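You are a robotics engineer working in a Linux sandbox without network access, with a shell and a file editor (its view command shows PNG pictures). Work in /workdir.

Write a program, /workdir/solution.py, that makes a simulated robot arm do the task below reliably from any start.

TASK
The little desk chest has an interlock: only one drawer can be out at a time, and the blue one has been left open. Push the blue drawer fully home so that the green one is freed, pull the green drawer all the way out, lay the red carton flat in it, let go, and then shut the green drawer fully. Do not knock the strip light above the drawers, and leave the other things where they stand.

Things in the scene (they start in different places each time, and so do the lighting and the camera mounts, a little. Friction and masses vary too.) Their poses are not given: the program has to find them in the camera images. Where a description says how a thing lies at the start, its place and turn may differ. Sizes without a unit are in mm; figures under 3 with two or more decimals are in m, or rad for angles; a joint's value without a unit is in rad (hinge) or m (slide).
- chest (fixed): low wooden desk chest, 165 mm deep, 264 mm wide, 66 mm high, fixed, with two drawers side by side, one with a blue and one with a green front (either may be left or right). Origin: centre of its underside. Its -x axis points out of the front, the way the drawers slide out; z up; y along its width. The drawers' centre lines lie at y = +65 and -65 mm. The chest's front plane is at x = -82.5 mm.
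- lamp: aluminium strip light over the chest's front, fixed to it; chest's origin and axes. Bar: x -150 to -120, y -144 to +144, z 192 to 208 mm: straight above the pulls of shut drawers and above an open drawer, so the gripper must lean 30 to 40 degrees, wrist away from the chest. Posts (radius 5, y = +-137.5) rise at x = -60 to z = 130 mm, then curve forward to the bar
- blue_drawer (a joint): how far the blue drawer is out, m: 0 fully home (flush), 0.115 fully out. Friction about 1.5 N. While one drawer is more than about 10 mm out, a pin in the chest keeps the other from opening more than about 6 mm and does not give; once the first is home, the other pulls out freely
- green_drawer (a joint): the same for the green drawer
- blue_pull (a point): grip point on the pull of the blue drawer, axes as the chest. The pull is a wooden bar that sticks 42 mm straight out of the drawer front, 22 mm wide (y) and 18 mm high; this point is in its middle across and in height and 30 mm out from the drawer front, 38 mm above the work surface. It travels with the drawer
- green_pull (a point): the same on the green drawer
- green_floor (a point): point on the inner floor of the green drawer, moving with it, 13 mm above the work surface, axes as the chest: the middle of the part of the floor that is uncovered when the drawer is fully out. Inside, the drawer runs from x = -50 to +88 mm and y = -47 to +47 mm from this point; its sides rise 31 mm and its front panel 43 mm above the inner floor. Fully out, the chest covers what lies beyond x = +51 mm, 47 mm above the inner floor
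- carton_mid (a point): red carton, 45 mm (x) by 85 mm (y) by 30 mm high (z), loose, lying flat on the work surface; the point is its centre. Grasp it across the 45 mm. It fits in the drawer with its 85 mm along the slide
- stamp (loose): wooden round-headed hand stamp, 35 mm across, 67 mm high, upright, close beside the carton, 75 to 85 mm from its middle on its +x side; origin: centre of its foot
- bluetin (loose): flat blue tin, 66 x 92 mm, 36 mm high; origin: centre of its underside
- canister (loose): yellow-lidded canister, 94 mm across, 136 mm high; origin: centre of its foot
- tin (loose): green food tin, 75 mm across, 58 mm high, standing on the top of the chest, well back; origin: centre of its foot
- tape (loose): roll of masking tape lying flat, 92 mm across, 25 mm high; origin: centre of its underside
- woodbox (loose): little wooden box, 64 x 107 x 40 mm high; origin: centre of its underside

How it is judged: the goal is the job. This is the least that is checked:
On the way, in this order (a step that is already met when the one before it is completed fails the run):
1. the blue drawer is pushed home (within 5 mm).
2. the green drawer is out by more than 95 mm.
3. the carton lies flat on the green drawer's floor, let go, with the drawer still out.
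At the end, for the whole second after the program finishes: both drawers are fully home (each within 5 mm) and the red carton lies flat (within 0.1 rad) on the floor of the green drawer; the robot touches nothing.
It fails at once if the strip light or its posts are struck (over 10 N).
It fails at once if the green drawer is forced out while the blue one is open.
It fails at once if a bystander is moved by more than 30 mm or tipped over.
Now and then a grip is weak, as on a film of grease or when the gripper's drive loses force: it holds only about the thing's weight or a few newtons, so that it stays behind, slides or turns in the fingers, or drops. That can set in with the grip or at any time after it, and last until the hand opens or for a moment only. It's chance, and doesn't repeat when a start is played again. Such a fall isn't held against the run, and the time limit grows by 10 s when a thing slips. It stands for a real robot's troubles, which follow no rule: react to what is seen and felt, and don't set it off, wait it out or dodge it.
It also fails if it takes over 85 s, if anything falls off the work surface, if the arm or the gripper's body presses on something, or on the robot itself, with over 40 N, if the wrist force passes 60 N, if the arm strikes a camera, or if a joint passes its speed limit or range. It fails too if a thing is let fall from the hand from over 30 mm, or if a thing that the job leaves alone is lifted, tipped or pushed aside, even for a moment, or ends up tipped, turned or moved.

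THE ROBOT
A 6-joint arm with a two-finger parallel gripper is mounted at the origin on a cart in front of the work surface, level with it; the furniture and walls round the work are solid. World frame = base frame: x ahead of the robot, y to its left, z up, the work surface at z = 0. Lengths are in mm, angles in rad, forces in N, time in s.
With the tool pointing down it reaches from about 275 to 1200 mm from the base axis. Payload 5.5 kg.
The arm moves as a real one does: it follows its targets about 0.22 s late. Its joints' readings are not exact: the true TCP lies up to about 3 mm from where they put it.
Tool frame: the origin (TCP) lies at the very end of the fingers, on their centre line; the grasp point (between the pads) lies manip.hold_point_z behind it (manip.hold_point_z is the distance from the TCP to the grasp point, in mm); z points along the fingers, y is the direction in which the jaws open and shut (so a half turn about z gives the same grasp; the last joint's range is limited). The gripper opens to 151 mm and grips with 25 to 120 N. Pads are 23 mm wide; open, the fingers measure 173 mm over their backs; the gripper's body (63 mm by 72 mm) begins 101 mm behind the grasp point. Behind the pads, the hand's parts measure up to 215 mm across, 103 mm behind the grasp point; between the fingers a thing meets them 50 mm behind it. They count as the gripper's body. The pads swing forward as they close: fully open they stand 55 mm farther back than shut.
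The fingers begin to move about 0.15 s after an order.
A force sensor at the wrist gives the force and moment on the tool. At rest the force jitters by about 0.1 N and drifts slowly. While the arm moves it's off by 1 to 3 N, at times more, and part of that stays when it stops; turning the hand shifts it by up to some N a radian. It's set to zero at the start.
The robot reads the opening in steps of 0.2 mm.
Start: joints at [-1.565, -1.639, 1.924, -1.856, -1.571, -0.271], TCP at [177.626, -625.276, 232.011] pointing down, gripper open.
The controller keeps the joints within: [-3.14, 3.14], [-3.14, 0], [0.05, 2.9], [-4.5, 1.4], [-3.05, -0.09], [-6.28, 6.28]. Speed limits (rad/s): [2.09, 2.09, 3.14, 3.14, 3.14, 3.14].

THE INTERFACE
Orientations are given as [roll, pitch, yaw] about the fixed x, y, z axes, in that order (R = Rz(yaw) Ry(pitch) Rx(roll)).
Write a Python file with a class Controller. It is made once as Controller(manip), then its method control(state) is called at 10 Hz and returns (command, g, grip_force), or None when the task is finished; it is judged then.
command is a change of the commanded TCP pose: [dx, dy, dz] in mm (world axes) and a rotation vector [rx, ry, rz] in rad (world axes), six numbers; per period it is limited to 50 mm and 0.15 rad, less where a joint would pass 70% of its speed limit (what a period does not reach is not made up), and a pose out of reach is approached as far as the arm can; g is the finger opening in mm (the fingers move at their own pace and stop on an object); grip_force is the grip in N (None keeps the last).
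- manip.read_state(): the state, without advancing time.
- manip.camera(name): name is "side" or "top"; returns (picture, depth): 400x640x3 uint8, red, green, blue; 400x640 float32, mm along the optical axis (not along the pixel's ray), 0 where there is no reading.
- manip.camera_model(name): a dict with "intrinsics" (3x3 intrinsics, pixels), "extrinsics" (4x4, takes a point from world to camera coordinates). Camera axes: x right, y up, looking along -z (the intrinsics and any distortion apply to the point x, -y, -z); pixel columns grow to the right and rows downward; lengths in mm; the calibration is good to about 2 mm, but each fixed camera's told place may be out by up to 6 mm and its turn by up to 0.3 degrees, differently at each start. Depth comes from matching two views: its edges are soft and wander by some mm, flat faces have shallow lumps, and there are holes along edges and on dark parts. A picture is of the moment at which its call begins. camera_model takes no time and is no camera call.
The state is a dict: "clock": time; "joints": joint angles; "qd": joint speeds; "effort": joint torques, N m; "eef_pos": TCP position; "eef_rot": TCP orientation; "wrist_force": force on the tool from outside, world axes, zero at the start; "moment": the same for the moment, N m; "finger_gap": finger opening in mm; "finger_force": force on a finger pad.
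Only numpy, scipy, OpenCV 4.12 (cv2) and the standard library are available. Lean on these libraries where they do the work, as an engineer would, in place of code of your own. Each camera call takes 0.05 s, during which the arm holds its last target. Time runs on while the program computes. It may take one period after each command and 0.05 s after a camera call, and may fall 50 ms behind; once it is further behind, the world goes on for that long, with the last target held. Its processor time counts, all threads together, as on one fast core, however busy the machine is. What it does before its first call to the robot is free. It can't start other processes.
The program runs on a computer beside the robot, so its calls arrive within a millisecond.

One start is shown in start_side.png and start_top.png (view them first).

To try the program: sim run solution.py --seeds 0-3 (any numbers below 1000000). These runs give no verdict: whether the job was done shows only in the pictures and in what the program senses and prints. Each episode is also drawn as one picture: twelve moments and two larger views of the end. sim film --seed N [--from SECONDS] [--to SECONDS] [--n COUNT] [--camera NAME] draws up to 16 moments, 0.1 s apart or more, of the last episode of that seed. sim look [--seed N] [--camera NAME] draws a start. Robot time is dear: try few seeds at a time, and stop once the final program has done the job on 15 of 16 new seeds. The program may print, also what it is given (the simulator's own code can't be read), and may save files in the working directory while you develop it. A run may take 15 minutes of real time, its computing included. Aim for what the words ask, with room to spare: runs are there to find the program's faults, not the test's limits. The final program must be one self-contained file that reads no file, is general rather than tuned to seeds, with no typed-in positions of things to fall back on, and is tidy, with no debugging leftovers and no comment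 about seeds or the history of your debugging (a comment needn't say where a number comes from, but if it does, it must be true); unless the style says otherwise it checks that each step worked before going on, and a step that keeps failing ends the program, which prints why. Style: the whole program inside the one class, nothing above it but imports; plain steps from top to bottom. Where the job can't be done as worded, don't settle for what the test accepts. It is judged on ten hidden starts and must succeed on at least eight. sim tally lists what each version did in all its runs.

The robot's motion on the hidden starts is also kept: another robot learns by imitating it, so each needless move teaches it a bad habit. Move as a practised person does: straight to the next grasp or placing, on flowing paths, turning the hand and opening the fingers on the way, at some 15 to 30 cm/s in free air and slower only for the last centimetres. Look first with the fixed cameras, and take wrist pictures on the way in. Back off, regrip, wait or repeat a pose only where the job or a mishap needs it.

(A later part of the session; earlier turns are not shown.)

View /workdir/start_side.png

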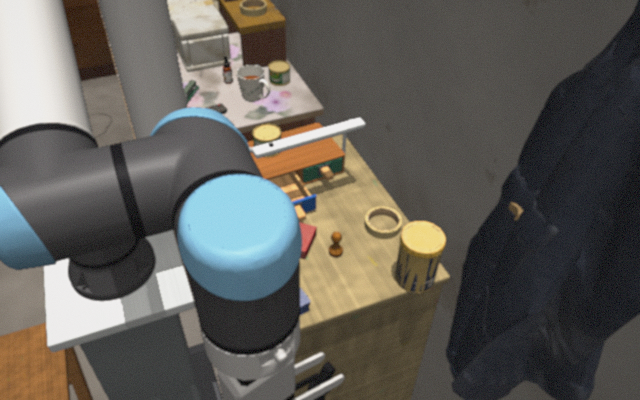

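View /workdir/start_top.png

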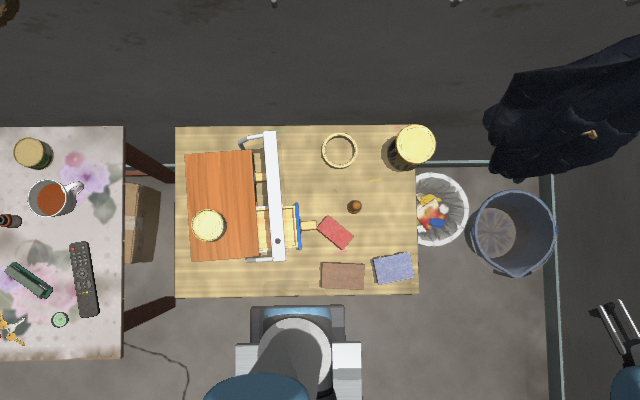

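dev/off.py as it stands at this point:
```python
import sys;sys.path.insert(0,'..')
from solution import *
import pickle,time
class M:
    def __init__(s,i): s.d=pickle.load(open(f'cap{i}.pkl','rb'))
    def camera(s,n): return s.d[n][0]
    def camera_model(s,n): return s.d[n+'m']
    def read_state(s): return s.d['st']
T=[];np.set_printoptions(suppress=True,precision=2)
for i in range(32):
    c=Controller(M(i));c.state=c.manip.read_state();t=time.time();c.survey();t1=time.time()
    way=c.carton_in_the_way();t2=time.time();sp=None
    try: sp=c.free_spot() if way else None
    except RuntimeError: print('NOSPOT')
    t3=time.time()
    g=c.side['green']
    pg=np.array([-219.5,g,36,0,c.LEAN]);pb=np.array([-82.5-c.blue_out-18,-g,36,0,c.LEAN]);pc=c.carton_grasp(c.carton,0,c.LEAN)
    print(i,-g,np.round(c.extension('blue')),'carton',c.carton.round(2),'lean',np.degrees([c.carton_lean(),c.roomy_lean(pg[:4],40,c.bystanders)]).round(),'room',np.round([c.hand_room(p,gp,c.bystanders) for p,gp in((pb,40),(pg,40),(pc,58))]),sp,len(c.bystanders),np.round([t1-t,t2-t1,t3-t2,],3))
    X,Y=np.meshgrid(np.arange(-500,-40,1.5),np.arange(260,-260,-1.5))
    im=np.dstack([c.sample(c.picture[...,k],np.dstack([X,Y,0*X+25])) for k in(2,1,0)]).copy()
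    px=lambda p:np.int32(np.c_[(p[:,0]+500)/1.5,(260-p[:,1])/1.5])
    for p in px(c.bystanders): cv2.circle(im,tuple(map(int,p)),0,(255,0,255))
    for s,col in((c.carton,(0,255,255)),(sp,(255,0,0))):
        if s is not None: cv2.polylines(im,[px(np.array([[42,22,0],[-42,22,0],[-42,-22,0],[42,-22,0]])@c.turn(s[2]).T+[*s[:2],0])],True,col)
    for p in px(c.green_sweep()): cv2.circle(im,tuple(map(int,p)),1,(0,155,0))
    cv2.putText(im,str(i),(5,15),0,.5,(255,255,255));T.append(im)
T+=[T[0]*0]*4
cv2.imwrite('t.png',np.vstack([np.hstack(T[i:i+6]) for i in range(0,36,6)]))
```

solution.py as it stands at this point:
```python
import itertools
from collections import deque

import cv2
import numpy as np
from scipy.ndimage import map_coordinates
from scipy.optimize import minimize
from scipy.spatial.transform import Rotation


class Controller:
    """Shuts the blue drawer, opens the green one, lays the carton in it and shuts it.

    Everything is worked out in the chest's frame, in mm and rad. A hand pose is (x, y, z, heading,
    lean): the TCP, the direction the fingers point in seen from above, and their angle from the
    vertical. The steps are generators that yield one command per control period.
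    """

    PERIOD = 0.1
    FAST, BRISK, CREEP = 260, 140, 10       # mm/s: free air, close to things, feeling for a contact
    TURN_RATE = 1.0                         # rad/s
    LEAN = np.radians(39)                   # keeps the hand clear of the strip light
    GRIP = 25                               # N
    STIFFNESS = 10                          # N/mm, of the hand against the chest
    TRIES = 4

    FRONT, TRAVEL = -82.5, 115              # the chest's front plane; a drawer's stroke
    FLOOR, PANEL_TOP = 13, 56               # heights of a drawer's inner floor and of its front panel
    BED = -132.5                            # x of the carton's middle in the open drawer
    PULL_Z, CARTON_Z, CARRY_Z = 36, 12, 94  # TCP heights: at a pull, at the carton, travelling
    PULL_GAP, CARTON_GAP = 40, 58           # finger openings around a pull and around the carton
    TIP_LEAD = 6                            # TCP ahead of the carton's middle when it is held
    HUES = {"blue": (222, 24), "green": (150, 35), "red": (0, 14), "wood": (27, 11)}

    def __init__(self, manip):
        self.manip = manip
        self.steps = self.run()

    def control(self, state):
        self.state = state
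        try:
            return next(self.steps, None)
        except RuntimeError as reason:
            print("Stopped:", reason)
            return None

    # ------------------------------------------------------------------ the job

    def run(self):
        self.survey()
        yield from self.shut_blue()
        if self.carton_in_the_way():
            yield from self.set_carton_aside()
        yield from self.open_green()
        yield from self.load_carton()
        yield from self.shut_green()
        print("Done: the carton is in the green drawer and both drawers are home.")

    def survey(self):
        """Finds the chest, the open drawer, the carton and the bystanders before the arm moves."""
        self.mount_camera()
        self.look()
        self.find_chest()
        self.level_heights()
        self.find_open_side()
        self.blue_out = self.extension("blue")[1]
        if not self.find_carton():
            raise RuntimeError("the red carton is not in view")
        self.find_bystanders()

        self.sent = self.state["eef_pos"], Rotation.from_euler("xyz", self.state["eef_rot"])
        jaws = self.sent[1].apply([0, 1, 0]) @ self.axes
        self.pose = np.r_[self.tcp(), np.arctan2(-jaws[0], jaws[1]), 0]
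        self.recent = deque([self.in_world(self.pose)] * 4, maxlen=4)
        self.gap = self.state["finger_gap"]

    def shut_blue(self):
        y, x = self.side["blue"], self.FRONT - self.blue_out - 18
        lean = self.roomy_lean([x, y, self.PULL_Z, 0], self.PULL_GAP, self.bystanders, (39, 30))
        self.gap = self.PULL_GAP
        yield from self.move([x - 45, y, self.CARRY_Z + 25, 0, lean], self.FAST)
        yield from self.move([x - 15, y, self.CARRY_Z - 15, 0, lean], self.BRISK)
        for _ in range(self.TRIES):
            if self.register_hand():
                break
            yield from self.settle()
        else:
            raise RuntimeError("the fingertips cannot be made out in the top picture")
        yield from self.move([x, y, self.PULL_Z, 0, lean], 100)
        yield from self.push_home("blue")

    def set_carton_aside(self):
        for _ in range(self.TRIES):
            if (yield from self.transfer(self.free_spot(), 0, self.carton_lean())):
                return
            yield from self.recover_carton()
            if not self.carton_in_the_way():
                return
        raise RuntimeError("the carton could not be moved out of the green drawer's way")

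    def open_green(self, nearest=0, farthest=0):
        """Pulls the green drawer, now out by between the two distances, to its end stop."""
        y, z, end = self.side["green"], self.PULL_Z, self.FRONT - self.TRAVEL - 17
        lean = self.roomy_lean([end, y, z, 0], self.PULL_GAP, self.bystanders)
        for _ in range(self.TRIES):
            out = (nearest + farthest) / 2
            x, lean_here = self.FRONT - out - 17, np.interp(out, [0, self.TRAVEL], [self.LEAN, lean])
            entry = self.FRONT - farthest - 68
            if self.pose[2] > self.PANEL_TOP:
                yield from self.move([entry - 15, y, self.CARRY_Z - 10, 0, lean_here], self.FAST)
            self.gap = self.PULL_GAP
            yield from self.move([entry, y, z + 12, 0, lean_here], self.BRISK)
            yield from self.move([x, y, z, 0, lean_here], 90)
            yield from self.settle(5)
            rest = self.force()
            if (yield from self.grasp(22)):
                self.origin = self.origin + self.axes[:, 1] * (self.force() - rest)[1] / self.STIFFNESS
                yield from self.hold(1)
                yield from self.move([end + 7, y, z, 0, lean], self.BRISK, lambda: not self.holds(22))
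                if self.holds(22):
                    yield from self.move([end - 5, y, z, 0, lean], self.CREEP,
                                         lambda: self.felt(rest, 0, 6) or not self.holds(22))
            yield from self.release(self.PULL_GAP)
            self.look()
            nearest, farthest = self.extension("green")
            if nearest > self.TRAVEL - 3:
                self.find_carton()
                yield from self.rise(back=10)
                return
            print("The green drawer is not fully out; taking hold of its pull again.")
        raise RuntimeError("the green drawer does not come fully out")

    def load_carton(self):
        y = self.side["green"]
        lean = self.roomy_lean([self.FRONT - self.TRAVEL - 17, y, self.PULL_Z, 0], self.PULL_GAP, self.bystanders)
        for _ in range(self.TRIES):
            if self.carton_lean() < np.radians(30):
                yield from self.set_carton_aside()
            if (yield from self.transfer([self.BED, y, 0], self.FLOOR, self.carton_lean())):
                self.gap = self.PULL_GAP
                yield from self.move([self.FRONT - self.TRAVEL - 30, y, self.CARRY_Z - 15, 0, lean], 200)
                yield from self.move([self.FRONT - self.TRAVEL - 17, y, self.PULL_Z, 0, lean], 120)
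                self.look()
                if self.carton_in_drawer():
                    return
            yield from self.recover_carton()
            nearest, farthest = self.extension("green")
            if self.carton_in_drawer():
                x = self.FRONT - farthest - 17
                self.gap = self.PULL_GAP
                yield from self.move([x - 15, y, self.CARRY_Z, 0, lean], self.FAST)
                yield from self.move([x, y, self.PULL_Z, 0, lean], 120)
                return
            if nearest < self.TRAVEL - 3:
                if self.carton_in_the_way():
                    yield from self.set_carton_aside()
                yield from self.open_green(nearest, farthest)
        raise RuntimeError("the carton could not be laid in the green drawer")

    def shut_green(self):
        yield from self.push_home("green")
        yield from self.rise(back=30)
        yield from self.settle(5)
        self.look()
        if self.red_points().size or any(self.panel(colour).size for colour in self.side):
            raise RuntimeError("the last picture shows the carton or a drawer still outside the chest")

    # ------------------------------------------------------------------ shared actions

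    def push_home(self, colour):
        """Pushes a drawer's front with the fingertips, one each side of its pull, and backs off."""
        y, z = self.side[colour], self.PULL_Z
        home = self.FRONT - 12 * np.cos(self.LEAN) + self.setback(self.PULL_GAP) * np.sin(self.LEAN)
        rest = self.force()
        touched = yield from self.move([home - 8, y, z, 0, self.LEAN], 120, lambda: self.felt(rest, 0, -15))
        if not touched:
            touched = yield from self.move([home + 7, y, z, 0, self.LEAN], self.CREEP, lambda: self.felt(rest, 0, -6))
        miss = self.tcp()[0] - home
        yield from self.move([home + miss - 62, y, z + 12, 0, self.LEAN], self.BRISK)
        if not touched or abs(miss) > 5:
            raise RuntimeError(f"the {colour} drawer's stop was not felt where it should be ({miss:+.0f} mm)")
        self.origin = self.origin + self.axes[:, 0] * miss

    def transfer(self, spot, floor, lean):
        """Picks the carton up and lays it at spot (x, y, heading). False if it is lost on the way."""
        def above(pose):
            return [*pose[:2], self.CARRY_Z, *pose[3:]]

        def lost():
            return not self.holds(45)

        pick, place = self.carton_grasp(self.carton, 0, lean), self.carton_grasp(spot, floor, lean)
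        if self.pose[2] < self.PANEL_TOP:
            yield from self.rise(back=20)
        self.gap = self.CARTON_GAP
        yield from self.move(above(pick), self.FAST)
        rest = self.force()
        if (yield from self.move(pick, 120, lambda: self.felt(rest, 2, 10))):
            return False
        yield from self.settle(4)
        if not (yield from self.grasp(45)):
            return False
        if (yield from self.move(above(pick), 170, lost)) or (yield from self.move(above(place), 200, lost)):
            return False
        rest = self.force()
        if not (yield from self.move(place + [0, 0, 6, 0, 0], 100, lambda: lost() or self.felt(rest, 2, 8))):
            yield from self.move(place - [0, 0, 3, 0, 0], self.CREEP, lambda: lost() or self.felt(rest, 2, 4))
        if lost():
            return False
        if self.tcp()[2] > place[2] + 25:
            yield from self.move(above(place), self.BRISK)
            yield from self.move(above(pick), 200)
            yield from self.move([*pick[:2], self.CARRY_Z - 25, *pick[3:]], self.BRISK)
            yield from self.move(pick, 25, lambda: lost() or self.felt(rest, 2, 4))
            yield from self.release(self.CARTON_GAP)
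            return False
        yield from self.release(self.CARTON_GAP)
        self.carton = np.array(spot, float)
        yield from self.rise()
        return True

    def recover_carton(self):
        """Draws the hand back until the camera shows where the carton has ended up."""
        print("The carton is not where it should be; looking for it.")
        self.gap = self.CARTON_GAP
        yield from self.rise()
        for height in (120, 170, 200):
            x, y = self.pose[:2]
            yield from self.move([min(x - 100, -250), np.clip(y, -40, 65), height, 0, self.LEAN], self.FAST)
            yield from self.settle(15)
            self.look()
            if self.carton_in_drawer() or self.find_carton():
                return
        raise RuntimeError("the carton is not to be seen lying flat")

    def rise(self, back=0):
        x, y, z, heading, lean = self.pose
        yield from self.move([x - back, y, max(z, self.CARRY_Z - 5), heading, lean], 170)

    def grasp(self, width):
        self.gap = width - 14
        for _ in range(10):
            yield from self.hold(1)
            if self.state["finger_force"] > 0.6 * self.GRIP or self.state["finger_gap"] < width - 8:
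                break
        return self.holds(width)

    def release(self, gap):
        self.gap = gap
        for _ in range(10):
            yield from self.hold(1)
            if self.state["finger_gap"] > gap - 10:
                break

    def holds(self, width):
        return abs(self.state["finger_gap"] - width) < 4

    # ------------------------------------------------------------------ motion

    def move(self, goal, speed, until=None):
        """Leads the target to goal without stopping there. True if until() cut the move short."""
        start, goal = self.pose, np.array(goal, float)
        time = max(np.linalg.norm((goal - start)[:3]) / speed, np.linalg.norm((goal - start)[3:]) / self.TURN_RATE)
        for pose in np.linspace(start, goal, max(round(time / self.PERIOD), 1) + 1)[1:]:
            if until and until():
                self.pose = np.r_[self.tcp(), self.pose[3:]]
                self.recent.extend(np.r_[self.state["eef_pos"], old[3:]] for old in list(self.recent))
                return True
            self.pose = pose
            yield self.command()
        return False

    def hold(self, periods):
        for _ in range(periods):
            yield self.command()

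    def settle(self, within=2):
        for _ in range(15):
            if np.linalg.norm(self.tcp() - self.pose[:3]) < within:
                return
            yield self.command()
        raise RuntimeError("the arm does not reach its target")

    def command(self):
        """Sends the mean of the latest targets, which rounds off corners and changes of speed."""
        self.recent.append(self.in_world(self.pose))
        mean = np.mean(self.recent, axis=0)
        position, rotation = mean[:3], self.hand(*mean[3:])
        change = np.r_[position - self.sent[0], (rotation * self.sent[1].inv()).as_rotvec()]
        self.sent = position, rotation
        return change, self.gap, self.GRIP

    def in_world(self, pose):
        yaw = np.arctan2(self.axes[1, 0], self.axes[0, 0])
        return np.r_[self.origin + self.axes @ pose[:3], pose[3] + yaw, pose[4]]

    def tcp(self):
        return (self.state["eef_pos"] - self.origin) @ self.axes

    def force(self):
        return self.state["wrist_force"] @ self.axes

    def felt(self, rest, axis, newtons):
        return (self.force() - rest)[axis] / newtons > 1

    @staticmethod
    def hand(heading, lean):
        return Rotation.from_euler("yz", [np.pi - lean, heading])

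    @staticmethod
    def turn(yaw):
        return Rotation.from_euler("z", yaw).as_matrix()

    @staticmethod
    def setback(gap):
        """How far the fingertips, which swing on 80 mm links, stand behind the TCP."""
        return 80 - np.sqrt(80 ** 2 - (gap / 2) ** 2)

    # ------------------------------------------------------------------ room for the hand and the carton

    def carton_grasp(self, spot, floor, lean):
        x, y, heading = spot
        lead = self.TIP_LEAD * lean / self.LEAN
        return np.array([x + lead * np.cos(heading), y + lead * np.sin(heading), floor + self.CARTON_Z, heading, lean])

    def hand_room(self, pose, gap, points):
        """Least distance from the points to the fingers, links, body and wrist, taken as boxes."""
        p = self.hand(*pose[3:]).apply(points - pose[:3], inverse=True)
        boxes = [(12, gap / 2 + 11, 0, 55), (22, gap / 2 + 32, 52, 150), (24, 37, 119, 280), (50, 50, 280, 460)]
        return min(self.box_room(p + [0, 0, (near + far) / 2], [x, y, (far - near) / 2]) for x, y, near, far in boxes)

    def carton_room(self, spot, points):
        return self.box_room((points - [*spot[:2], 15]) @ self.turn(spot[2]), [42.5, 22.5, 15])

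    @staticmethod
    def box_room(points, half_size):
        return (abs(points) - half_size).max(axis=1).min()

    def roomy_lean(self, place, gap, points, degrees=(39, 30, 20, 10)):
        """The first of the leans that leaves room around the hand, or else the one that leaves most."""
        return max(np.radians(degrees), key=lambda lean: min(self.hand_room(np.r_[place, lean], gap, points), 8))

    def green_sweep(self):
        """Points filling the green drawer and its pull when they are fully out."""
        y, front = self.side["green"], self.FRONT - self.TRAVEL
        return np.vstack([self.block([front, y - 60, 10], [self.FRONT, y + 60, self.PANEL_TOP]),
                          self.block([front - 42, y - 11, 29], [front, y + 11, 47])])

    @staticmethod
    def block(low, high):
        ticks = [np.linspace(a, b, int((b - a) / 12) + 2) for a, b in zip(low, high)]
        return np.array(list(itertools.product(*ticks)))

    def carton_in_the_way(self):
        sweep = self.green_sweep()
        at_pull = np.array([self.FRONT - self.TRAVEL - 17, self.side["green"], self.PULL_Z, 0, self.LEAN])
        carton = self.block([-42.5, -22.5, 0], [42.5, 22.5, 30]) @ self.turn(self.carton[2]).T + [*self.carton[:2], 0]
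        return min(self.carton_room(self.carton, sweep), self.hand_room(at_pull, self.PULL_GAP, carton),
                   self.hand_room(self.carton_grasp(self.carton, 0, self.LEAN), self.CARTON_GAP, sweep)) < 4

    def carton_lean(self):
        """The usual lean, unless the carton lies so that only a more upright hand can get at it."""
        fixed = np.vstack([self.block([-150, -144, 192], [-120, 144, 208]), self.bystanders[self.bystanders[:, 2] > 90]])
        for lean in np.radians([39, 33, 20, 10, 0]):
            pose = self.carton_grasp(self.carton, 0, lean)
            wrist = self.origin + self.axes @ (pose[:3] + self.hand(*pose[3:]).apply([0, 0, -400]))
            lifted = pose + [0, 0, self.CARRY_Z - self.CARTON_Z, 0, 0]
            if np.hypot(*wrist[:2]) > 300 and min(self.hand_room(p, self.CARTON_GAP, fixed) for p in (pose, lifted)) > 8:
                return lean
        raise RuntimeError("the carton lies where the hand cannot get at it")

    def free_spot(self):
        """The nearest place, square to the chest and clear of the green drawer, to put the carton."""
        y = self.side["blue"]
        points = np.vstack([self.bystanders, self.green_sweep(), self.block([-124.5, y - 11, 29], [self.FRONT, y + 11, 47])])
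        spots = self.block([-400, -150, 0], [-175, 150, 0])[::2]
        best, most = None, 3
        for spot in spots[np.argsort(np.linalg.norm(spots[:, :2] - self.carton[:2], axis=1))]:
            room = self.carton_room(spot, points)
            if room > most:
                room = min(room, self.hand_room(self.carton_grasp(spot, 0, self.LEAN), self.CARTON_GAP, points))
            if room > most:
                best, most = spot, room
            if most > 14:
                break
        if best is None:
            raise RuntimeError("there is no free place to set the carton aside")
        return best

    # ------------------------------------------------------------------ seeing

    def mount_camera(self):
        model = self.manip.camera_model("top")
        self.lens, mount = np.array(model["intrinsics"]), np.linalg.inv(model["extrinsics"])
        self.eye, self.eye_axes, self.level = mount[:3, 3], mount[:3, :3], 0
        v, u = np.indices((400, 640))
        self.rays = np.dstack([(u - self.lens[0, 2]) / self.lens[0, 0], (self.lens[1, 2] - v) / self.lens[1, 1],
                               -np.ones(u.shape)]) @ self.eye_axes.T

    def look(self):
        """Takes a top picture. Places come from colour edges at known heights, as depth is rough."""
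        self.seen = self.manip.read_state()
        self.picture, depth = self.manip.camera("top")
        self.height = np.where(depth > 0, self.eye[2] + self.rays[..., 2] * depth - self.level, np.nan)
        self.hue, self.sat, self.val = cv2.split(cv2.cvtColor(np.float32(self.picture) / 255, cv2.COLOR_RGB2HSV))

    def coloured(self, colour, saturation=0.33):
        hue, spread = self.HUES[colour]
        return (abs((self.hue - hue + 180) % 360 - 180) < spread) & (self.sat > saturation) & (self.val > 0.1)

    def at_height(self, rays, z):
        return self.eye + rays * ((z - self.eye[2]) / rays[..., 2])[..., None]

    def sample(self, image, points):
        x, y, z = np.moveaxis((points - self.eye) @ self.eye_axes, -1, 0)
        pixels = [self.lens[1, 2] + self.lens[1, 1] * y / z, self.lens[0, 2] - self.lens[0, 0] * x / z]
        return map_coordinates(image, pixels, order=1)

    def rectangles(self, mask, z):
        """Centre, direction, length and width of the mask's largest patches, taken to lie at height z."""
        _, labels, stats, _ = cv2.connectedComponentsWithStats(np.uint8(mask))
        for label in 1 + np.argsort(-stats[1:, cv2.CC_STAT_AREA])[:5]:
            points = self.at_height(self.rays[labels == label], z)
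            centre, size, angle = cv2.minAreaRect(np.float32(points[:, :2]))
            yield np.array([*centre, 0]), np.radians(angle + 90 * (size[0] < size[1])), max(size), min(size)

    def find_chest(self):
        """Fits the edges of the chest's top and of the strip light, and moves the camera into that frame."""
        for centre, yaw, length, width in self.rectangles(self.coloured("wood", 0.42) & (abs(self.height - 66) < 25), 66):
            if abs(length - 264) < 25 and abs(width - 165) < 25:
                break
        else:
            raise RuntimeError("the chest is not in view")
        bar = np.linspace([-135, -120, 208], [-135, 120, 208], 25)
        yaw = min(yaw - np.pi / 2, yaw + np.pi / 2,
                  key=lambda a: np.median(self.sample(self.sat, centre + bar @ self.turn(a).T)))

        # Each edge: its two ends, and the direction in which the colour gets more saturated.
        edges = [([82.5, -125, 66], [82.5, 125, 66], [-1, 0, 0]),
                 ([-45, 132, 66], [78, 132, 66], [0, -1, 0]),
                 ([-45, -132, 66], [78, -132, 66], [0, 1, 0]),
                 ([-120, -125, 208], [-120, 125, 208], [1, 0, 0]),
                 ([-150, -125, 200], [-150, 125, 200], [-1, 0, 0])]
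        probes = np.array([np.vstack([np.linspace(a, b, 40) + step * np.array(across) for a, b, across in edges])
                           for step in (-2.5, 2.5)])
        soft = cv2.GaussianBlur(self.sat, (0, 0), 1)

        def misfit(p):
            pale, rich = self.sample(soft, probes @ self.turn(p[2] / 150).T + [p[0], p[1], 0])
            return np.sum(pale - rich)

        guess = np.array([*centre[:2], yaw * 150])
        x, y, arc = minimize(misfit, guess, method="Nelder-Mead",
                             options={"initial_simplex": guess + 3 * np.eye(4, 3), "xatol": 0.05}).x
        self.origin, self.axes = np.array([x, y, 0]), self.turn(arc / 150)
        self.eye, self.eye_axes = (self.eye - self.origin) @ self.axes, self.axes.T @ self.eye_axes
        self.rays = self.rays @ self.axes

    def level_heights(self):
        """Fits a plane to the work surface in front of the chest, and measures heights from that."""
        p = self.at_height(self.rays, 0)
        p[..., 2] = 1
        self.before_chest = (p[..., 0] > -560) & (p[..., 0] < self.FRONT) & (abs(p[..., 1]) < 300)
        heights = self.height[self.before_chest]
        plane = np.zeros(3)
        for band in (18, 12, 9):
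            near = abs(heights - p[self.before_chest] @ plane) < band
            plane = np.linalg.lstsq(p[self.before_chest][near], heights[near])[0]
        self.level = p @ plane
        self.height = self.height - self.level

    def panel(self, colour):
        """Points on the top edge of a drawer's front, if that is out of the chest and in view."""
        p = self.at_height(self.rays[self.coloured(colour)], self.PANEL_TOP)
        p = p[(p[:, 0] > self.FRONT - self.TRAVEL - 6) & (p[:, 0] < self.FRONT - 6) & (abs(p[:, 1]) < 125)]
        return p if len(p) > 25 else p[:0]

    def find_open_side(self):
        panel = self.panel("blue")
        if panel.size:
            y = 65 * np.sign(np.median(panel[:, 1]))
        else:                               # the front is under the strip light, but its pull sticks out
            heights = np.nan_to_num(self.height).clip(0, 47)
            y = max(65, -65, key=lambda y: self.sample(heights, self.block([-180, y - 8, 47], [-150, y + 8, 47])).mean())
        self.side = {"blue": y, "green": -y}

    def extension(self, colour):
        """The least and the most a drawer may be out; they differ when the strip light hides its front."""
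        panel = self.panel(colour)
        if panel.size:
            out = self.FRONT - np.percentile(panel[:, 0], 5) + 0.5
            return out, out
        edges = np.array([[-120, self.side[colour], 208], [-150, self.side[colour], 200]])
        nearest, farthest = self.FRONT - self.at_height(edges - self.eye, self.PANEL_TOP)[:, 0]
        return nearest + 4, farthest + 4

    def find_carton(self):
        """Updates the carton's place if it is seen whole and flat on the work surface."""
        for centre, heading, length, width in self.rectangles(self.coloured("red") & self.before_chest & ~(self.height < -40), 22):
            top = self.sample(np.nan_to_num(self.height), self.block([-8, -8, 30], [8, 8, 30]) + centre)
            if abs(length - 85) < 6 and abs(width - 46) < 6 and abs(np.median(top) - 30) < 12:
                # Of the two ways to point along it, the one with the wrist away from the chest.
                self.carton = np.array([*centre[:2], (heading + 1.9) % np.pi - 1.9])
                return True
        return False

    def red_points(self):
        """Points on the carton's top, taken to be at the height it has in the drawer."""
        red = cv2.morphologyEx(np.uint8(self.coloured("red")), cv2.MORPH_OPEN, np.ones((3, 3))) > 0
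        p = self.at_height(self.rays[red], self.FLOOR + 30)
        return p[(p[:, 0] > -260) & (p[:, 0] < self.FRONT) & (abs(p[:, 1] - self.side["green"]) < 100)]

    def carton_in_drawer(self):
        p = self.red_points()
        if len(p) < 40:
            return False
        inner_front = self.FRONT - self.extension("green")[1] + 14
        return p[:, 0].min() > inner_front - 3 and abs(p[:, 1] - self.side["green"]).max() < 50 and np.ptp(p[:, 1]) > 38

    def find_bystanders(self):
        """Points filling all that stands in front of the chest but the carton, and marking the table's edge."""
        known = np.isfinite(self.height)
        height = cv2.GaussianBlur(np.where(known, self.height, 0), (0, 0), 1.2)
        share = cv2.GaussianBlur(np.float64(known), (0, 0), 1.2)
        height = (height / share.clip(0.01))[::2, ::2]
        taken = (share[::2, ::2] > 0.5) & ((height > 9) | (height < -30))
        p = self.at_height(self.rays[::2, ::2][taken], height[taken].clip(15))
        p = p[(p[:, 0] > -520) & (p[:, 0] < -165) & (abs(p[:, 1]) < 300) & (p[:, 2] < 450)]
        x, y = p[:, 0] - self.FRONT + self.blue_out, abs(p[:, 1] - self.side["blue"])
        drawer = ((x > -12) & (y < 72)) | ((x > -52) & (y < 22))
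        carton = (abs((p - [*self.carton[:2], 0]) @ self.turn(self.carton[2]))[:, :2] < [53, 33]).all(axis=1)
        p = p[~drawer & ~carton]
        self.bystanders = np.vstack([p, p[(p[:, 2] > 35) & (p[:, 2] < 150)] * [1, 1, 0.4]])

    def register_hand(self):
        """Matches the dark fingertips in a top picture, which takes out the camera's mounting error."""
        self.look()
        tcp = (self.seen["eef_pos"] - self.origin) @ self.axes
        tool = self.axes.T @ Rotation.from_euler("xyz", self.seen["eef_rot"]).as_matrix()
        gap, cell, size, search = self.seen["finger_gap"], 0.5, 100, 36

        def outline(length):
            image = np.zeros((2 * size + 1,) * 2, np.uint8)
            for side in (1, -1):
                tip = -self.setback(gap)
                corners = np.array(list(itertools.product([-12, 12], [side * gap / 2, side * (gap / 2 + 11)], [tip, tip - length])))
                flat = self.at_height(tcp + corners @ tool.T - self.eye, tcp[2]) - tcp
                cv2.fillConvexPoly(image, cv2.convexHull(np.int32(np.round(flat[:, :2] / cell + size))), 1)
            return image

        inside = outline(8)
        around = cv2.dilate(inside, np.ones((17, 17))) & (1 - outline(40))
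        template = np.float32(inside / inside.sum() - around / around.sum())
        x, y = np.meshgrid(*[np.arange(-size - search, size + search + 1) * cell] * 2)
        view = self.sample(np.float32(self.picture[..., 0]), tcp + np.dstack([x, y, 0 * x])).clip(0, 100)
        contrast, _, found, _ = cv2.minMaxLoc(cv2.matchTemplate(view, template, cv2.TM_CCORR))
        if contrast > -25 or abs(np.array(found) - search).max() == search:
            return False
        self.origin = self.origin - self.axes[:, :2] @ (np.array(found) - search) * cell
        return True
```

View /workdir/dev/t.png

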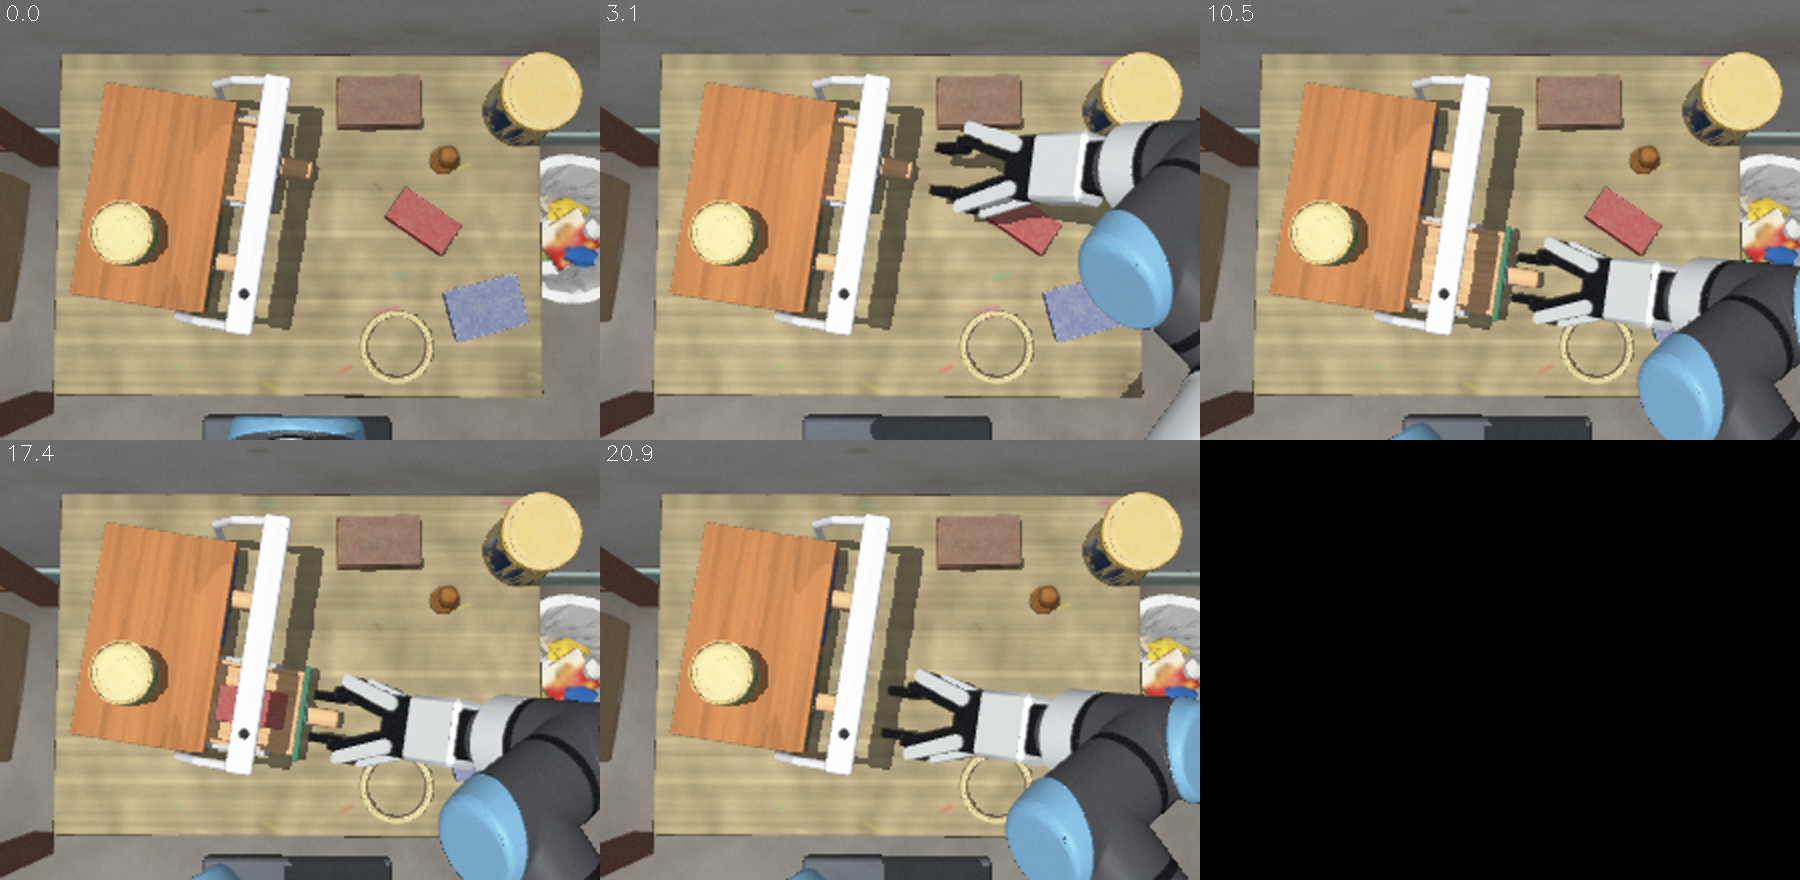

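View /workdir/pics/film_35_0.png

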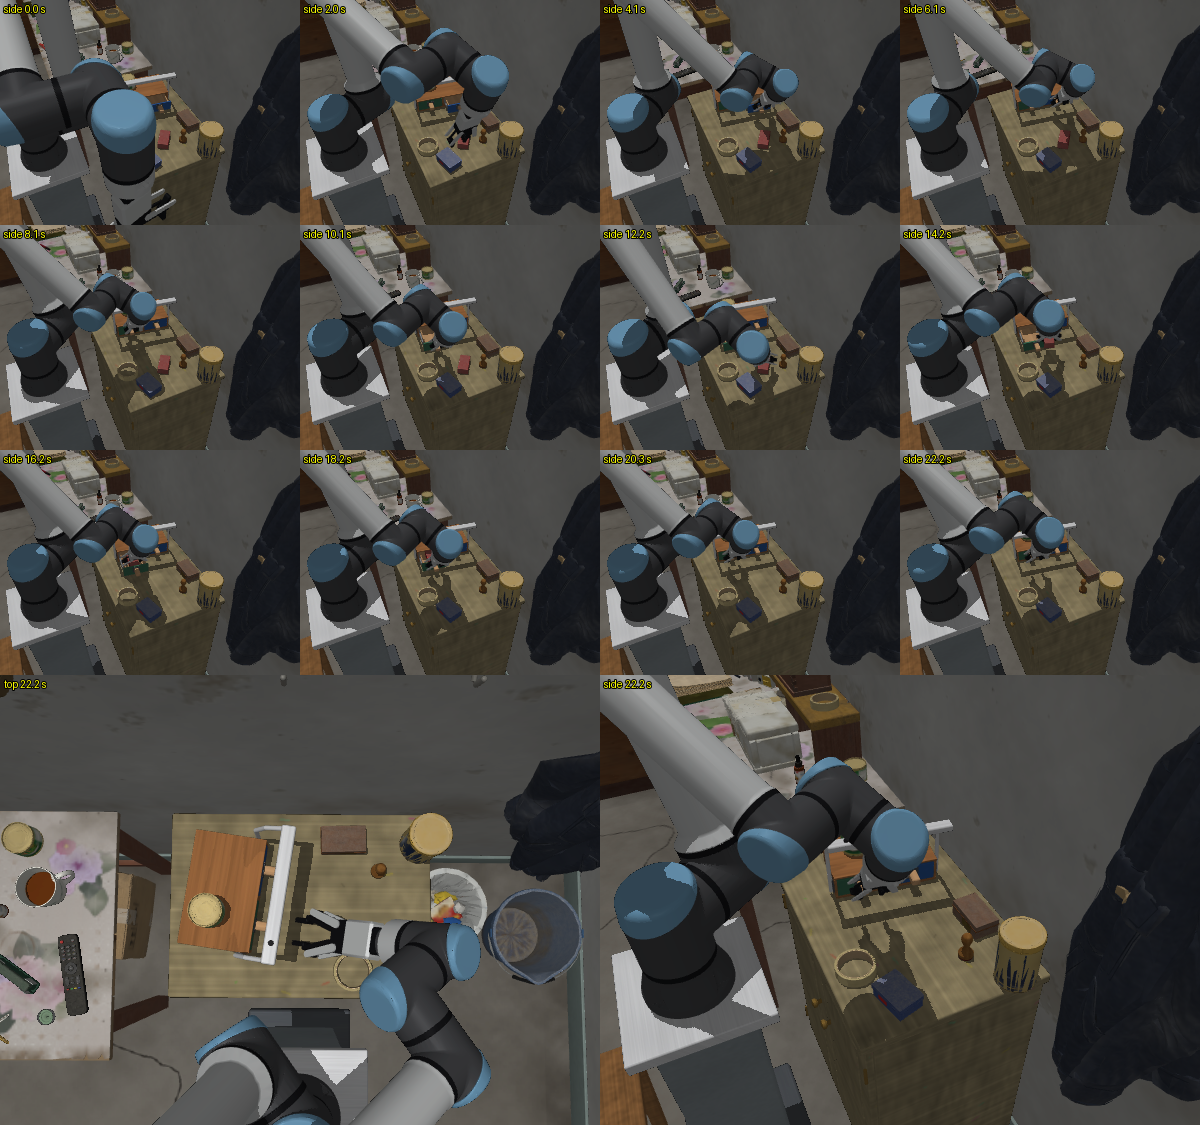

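```bash
cd /workdir; python3 - <<'E'
s=open('solution.py').read()
a=s.index("    def shut_blue(self):");b=s.index("    def recover_carton(self):")
s=s[:a]+'''    def shut_blue(self):
        start = self.push_start("blue", self.blue_out)
        yield from self.move(start + [-45, 0, 83, 0, 0], self.FAST)
        yield from self.move(start + [-15, 0, 43, 0, 0], self.BRISK)
        for _ in range(self.TRIES):
            if self.register_hand():
                break
            yield from self.settle()
        else:
            raise RuntimeError("the fingertips cannot be made out in the top picture")
        yield from self.move(start, self.GENTLE)
        yield from self.push_home("blue")

    def set_carton_aside(self):
        for _ in range(self.TRIES):
            if (yield from self.transfer(self.free_spot(), 0)):
                return
            yield from self.recover_carton()
            if not self.carton_in_the_way():
                return
        raise RuntimeError("the carton could not be moved out of the green drawer's way")

    def open_green(self, nearest=0, farthest=0):
        """Pulls the green drawer, now out by between the two distances, to its end stop."""
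        reach = self.pull_reach()
        for _ in range(self.TRIES):
            if nearest < reach - 3:
                yield from self.pull(nearest, farthest, reach)
                self.look()
                nearest, farthest = self.extension("green")
            if reach - 3 <= nearest < self.TRAVEL - 3:
                yield from self.hook(nearest)
                self.look()
                nearest, farthest = self.extension("green")
            if nearest >= self.TRAVEL - 3:
                self.find_carton()
                return
            print("The green drawer is not fully out; taking hold of it again.")
        raise RuntimeError("the green drawer does not come fully out")

    def load_carton(self):
        for _ in range(self.TRIES):
            if self.carton_lean() < np.radians(30):
                yield from self.set_carton_aside()
            if (yield from self.transfer([self.BED, self.side["green"], 0], self.FLOOR)):
                yield from self.go_before_green(self.TRAVEL)
                self.look()
                if self.carton_in_drawer():
                    return
            yield from self.recover_carton()
            nearest, farthest = self.extension("green")
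            if self.carton_in_drawer():
                yield from self.go_before_green(farthest)
                return
            if nearest < self.TRAVEL - 3:
                if self.carton_in_the_way():
                    yield from self.set_carton_aside()
                yield from self.open_green(nearest, farthest)
        raise RuntimeError("the carton could not be laid in the green drawer")

    def shut_green(self):
        yield from self.push_home("green")
        yield from self.rise(back=20)
        yield from self.settle(5)
        self.look()
        if self.red_points().size or any(self.panel(colour).size for colour in self.side):
            raise RuntimeError("the last picture shows the carton or a drawer still outside the chest")

    # ------------------------------------------------------------------ working the drawers

    def go_before_green(self, out):
        start = self.push_start("green", out)
        yield from self.move(start + [-13, 0, 43, 0, 0], self.CARRY)
        yield from self.move(start, self.GENTLE)

    def push_home(self, colour):
        """Pushes a drawer's front with the fingertips until its stop is felt, and backs off."""
        home = self.pose.copy()
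        home[0] = self.FRONT - 1 - 12 * np.cos(self.LEAN) + self.setback(self.gap) * np.sin(self.LEAN)
        rest = self.force()
        touched = (yield from self.move(home - [7, 0, 0, 0, 0], 120, lambda: self.felt(rest, 0, -15))) or \\
                  (yield from self.move(home + [9, 0, 0, 0, 0], self.CREEP, lambda: self.felt(rest, 0, -6)))
        miss = self.tcp()[0] - home[0]
        yield from self.move(home + [miss - 62, 0, 12, 0, 0], self.BRISK)
        if not touched or abs(miss) > 5:
            raise RuntimeError(f"the {colour} drawer's stop was not felt where it should be ({miss:+.0f} mm)")
        self.origin = self.origin + self.axes[:, 0] * miss

    def pull(self, nearest, farthest, reach):
        """Grips the green pull and draws it out to reach, giving way sideways to follow the slide."""
        def lost():
            self.origin = self.origin + self.axes[:, 1] * self.GIVE * (self.force() - rest)[1]
            return not self.holds(22)

        entry = self.at_pull(farthest) + [-51, 0, 12, 0, 0]
        self.gap = self.PULL_GAP
        if self.pose[2] > self.PANEL_TOP:
            yield from self.move(entry + [-15, 0, 36, 0, 0], self.FAST)
        if abs(self.pose[1] - entry[1]) > 5 or self.pose[2] > self.PANEL_TOP:
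            yield from self.move(entry, self.BRISK)
        yield from self.move(self.at_pull((nearest + farthest) / 2), self.GENTLE)
        yield from self.settle(5)
        rest = self.force()
        if (yield from self.grasp(22)):
            self.origin = self.origin + self.axes[:, 1] * (self.force() - rest)[1] / self.STIFFNESS
            if reach < self.TRAVEL:
                yield from self.move(self.at_pull(reach), self.BRISK, lost)
                yield from self.settle()
            elif not (yield from self.move(self.at_pull(reach - 6), self.BRISK, lambda: lost() or self.felt(rest, 0, 20))):
                yield from self.move(self.at_pull(reach + 9), self.CREEP, lambda: lost() or self.felt(rest, 0, 6))
        yield from self.release(self.PULL_GAP)

    def hook(self, out):
        """Draws the green drawer the last of the way from inside, where something crowds its pull."""
        inside = self.at_pull(out) + [66, 0, 6, 0, 0]
        end = inside - [self.TRAVEL - out + 20, 0, 0, 0, 0]
        yield from self.rise()
        yield from self.move(inside + [0, 0, 40, 0, 0], self.BRISK)
        yield from self.move(inside, self.GENTLE)
        yield from self.settle(10)
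        rest = self.force()
        yield from self.move(end + [14, 0, 0, 0, 0], 50, lambda: self.felt(rest, 0, 8))
        yield from self.move(end - [10, 0, 0, 0, 0], self.CREEP, lambda: self.felt(rest, 0, 7))
        yield from self.move(self.pose + [8, 0, 10, 0, 0], self.GENTLE)

    # ------------------------------------------------------------------ moving the carton

    def transfer(self, spot, floor):
        """Picks the carton up and lays it at spot (x, y, heading). False if it slips on the way."""
        def above(pose):
            return [*pose[:2], max(self.CARRY_Z, pose[2] + 30), *pose[3:]]

        def lost():
            return not self.holds(45)

        def lower(pose, speed):
            rest = self.force()
            for _ in range(8):
                if (yield from self.move(pose, speed, lambda: lost() or self.felt(rest, 2, 5))) or self.tcp()[2] < pose[2] + 3:
                    return

        lean = self.carton_lean()
        pick, place = self.carton_grasp(self.carton, self.carton_floor, lean), self.carton_grasp(spot, floor + 1.5, lean)
        yield from self.rise(back=10 * (self.pose[0] < -150))
        self.gap = self.CARTON_GAP
        yield from self.move(above(pick), self.FAST)
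        rest = self.force()
        if (yield from self.move(pick, 120, lambda: self.felt(rest, 2, 10))):
            return False
        yield from self.settle(4)
        if not (yield from self.grasp(45)):
            return False
        if (yield from self.move(above(pick), self.LIFT, lost)) or (yield from self.move(above(place), self.CARRY, lost)):
            return False
        yield from lower(place, self.GENTLE)
        landed = self.tcp()[2] < place[2] + 25
        if not landed and not lost():           # it has shifted in the fingers and met the rim: put it back
            yield from self.move(above(place), self.BRISK)
            yield from self.move(above(pick), self.CARRY)
            yield from lower(pick, 30)
        if lost():
            return False
        yield from self.release(self.CARTON_GAP)
        self.carton, self.carton_floor = np.array(spot, float), floor
        yield from self.rise()
        return landed

'''+s[b:]
def rep(a,b,n=1):
    global s
    assert s.count(a)==n,(a,s.count(a))
    s=s.replace(a,b)
rep('''    FAST, BRISK, CREEP = 260, 140, 10       # mm/s: free air, close to things, feeling for a contact
''','''    FAST, CARRY, LIFT = 260, 200, 170       # mm/s in free air
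    BRISK, GENTLE, CREEP = 150, 100, 10     # mm/s: at the chest, closing in, feeling for a stop
''')
rep('''against the chest
''','''against the chest
    GIVE = 0.012                            # mm/N a period, sideways while pulling
''')
rep('''            if self.carton_in_drawer() or self.find_carton():
                return
        raise RuntimeError("the carton is not to be seen lying flat")

    def rise(self, back=0):
        x, y, z, heading, lean = self.pose
        yield from self.move([x - back, y, max(z, self.CARRY_Z - 5), heading, lean], 170)
''','''            if self.carton_in_drawer() or self.find_carton(askew=True):
                return
        raise RuntimeError("the carton is not to be seen lying so that it can be picked up")

    # ------------------------------------------------------------------ hand and arm

    def rise(self, back=0):
        x, y, z, heading, lean = self.pose
        if z < self.CARRY_Z - 5:
            yield from self.move([x - back, y, self.CARRY_Z - 5, heading, lean], self.LIFT)
''')
rep('''    # ------------------------------------------------------------------ motion

''','')
rep('''        position, rotation = mean[:3], self.hand(*mean[3:])
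        change = np.r_[position - self.sent[0], (rotation * self.sent[1].inv()).as_rotvec()]
        self.sent = position, rotation
        return change, self.gap, self.GRIP
''','''        step, rotation = mean[:3] - self.sent[0], self.hand(*mean[3:])
        step /= max(np.linalg.norm(step) / 40, 1)
        change = np.r_[step, (rotation * self.sent[1].inv()).as_rotvec()]
        self.sent = self.sent[0] + step, rotation
        return change, self.gap, self.GRIP
''')
rep('''        boxes = [(12, gap / 2 + 11, 0, 55), (22, gap / 2 + 32, 52, 150), (24, 37, 119, 280), (50, 50, 280, 460)]
''','''        boxes = [(12, gap / 2 + 11, 0, 40), (14, gap / 2 + 24, 38, 55), (22, gap / 2 + 32, 52, 150),
                 (24, 37, 119, 280), (50, 50, 280, 460)]
''')
a=s.index("    def roomy_lean(");b=s.index("    def green_sweep(")
s=s[:a]+'''    def at_pull(self, out, colour="green"):
        return np.array([self.FRONT - out - 17, self.side[colour], self.PULL_Z, 0, self.LEAN])

    def push_start(self, colour, out):
        """Where a push begins: astride the pull or, if there is no room for that, with shut fingers beside it."""
        stances = [(self.at_pull(out, colour) + [0, y, 0, 0, 0], gap) for y, gap in ((0, self.PULL_GAP), (34, 0), (-34, 0))]
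        pose, self.gap = max(stances, key=lambda stance: min(self.hand_room(*stance, self.bystanders), self.ROOM))
        return pose

    def pull_reach(self):
        """How far the green drawer can be drawn by its pull before the hand comes close to a bystander."""
        for out in range(self.TRAVEL, 70, -10):
            if self.hand_room(self.at_pull(out), self.PULL_GAP, self.bystanders) >= self.ROOM:
                return out
        raise RuntimeError("something stands in the green drawer's way")

'''+s[b:]
rep('''    TRIES = 4
''','''    ROOM = 7                                # mm wanted between the hand and a bystander
    TRIES = 4
''')
rep('''        at_pull = np.array([self.FRONT - self.TRAVEL - 17, self.side["green"], self.PULL_Z, 0, self.LEAN])
''','')
rep("self.hand_room(at_pull, ","self.hand_room(self.at_pull(self.TRAVEL), ")
rep('''            pose = self.carton_grasp(self.carton, 0, lean)
''','''            pose = self.carton_grasp(self.carton, self.carton_floor, lean)
''')
rep("lifted = pose + [0, 0, self.CARRY_Z - self.CARTON_Z, 0, 0]","lifted = np.r_[pose[:2], self.CARRY_Z, pose[3:]]")
rep("for p in (pose, lifted)) > 8","for p in (pose, lifted)) > self.ROOM")
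a=s.index("    def find_carton(");b=s.index("    def red_points(")
s=s[:a]+'''    def find_carton(self, askew=False):
        """Updates the carton's place if it is seen whole on the work surface or, with askew, on the drawer."""
        red = self.coloured("red") & self.before_chest & ~(self.height < -40)
        for patch in self.patches(red, bridge=25 if askew else 1):
            top = np.median(np.nan_to_num(self.height[patch], nan=30))
            floor = min(top - 30, self.PANEL_TOP) if askew and top > 42 else 0
            centre, heading, length, width = self.rectangle(patch, floor + 22)
            whole = abs(length - 85) < 6 and abs(width - 46) < 6 and abs(top - 30) <= 12
            if whole or (floor and 62 < length < 98 and 38 < width < 60):
                # Of the two ways to point along it, the one with the wrist away from the chest.
                self.carton, self.carton_floor = np.array([*centre[:2], (heading + 1.9) % np.pi - 1.9]), floor
                return True
        return False

'''+s[b:]
a=s.index("    def rectangles(");b=s.index("    def find_chest(")
s=s[:a]+'''    @staticmethod
    def patches(mask, bridge=1):
        """The mask's largest patches, taking parts up to bridge pixels apart as one."""
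        mask = cv2.morphologyEx(np.uint8(mask), cv2.MORPH_OPEN, np.ones((3, 3)))
        _, labels = cv2.connectedComponents(cv2.dilate(mask, np.ones((bridge, bridge))))
        labels *= mask
        return [labels == label for label in 1 + np.argsort(-np.bincount(labels.ravel())[1:])[:5]]

    def rectangle(self, patch, z):
        """Centre, direction, length and width of a patch that lies at height z."""
        centre, size, angle = cv2.minAreaRect(np.float32(self.at_height(self.rays[patch], z)[:, :2]))
        return np.array([*centre, 0]), np.radians(angle + 90 * (size[0] < size[1])), max(size), min(size)

'''+s[b:]
rep('''        for centre, yaw, length, width in self.rectangles(self.coloured("wood", 0.42) & (abs(self.height - 66) < 25), 66):
''','''        for patch in self.patches(self.coloured("wood", 0.42) & (abs(self.height - 66) < 25)):
            centre, yaw, length, width = self.rectangle(patch, 66)
''')
rep("        height = (height / share.clip(0.01))[::2, ::2]\n        taken = (share[::2, ::2] > 0.5) & ((height > 9) | (height < -30))\n        p = self.at_height(self.rays[::2, ::2][taken], height[taken].clip(15))",
"        height = np.where(share > 0.5, height / share.clip(0.5), 0)\n        taken = ((height > 9) | (height < -30))[::2, ::2]\n        tops = cv2.dilate(height, np.ones((3, 3)))[::2, ::2]\n        p = self.at_height(self.rays[::2, ::2][taken], tops[taken].clip(15))")
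open('solution.py','w').write(s)
o=open('dev/off.py').read()
o=o.replace("np.degrees([c.carton_lean(),c.roomy_lean(pg[:4],40,c.bystanders)]).round()","np.degrees(c.carton_lean()).round(),'reach',c.pull_reach(),'push',c.push_start('blue',c.blue_out)[1],c.push_start('green',115)[1]").replace("-219.5","-214.5")
open('dev/off.py','w').write(o)
E
cd dev; python3 off.py
```

```text
0 -65.0 [72. 72.] carton [-325.24   82.2    -0.64] lean 39.0 reach 115 push -65.0 65.0 room [10. 44.  1.] None 5338 [0.12 0.   0.  ]
1 -65.0 [89. 89.] carton [-259.29   40.51   -0.84] lean 39.0 reach 115 push -65.0 65.0 room [20. 42. 26.] [-305.26   34.62    0.  ] 5849 [0.11 0.   0.03]
2 -65.0 [93. 93.] carton [-382.09   34.48   -1.  ] lean 39.0 reach 115 push -65.0 65.0 room [17. 13. -7.] None 5927 [0.1 0.  0. ]
3 -65 [32. 66.] carton [-335.22  -25.11   -0.45] lean 39.0 reach 115 push -65.0 65.0 room [23. 48. 24.] None 6421 [0.12 0.   0.  ]
4 -65.0 [101. 101.] carton [-299.68   49.5    -0.63] lean 39.0 reach 115 push -65.0 65.0 room [30. 30. 13.] None 5506 [0.1 0.  0. ]
5 -65.0 [104. 104.] carton [-261.32 -117.71   -0.24] lean 39.0 reach 115 push -65.0 65.0 room [58. 63. 15.] None 6341 [0.08 0.   0.  ]
6 65.0 [65. 65.] carton [-325.94   -4.01   -0.19] lean 39.0 reach 115 push 65.0 -65.0 room [80. 30. 21.] None 5609 [0.07 0.   0.  ]
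7 -65.0 [111. 111.] carton [-267.04   50.89   -0.45] lean 39.0 reach 115 push -65.0 65.0 room [14. 33.  9.] [-305.26   57.69    0.  ] 5510 [0.1  0.   0.02]
8 65.0 [77. 77.] carton [-225.19  -95.47   -0.27] lean 39.0 reach 115 push 65.0 -65.0 room [64. 46. 17.] [-269.74  -11.54    0.  ] 6033 [0.11 0.   0.1 ]
9 -65.0 [101. 101.] carton [-343.69  -12.77   -0.67] lean 39.0 reach 115 push -65.0 65.0 room [ 9. 34. 23.] None 6406 [0.13 0.   0.  ]
10 -65.0 [85. 85.] carton [-303.19  -96.25    0.19] lean 33.0 reach 115 push -65.0 65.0 room [45. 27. -4.] None 5980 [0.11 0.   0.  ]
11 -65.0 [98. 98.] carton [-309.18   35.75   -0.39] lean 39.0 reach 115 push -65.0 65.0 room [ 8. 19. 10.] None 5800 [0.1 0.  0. ]
12 65.0 [100. 100.] carton [-295.79  -43.53   -0.91] lean 39.0 reach 115 push 65.0 -65.0 room [41. 63. -5.] None 5606 [0.12 0.   0.  ]
13 65.0 [112. 112.] carton [-246.19  -48.2    -0.3 ] lean 39.0 reach 115 push 65.0 -65.0 room [30. 17. 24.] [-257.89   11.54    0.  ] 6647 [0.1  0.   0.06]
14 -65.0 [100. 100.] carton [-285.76  -28.82   -0.22] lean 39.0 reach 115 push -65.0 65.0 room [39. 56. 15.] None 5415 [0.12 0.   0.  ]
15 -65.0 [80. 80.] carton [-275.29   -5.9    -0.63] lean 39.0 reach 115 push -65.0 65.0 room [11. 34. 10.] None 5797 [0.1 0.  0. ]
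16 -65.0 [89. 89.] carton [-248.94   23.08   -0.4 ] lean 39.0 reach 115 push -65.0 65.0 room [17. 39. 20.] [-281.58   11.54    0.  ] 5999 [0.11 0.   0.02]
17 65.0 [102. 102.] carton [-275.52  -43.17   -0.18] lean 39.0 reach 115 push 65.0 -65.0 room [46. 14. 18.] [-305.26  -34.62    0.  ] 5434 [0.12 0.   0.02]
18 65 [35. 69.] carton [-354.04   74.39   -0.46] lean 39.0 reach 115 push 65.0 -65.0 room [53. 17. 15.] None 5328 [0.1 0.  0. ]
19 -65.0 [69. 69.] carton [-356.58   93.02   -0.58] lean 39.0 reach 115 push -65.0 65.0 room [16. 50.  5.] None 4834 [0.09 0.   0.  ]
20 65.0 [80. 80.] carton [-303.    -47.77   -0.52] lean 39.0 reach 115 push 65.0 -65.0 room [13. 44. 23.] None 5185 [0.13 0.   0.  ]
21 65.0 [97. 97.] carton [-288.24   71.44   -0.42] lean 39.0 reach 115 push 65.0 -65.0 room [42. 16. 21.] None 5501 [0.1 0.  0. ]
22 -65 [32. 66.] carton [-267.88  -57.36   -0.22] lean 39.0 reach 115 push -65.0 65.0 room [47. 29. 20.] None 6253 [0.12 0.   0.  ]
23 65.0 [95. 95.] carton [-292.41   71.53   -0.5 ] lean 39.0 reach 115 push 65.0 -65.0 room [13. 13. 17.] None 6238 [0.09 0.   0.  ]
24 65.0 [88. 88.] carton [-319.17   19.39   -0.68] lean 39.0 reach 115 push 65.0 -65.0 room [22. 30. 30.] None 5910 [0.12 0.   0.  ]
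25 -65.0 [101. 101.] carton [-372.62   78.44   -1.03] lean 39.0 reach 115 push -65.0 65.0 room [45. 53. 19.] None 5035 [0.11 0.   0.  ]
26 -65.0 [66. 66.] carton [-373.44  -30.46   -0.88] lean 39.0 reach 115 push -31.0 65.0 room [ 0. 47. 14.] None 6257 [0.11 0.   0.  ]
27 65.0 [107. 107.] carton [-258.02  -32.35   -0.17] lean 39.0 reach 75 push 65.0 -31.0 room [43.  2. 21.] [-269.74  -11.54    0.  ] 5809 [0.1  0.   0.01]
28 65.0 [81. 81.] carton [-314.07   99.89   -0.81] lean 39.0 reach 115 push 65.0 -65.0 room [44. 28.  1.] None 5598 [0.12 0.   0.  ]
29 65.0 [80. 80.] carton [-235.55  -68.77   -0.76] lean 39.0 reach 115 push 65.0 -65.0 room [24. 16. 13.] [-257.89   11.54    0.  ] 6227 [0.1  0.   0.09]
30 65.0 [91. 91.] carton [-299.41   46.71   -0.14] lean 39.0 reach 105 push 65.0 -31.0 room [36.  4. 14.] None 6007 [0.11 0.   0.  ]
31 -65.0 [111. 111.] carton [-329.18   29.94   -1.35] lean 39.0 reach 115 push -65.0 65.0 room [35. 23. 22.] None 5466 [0.09 0.   0.  ]
```

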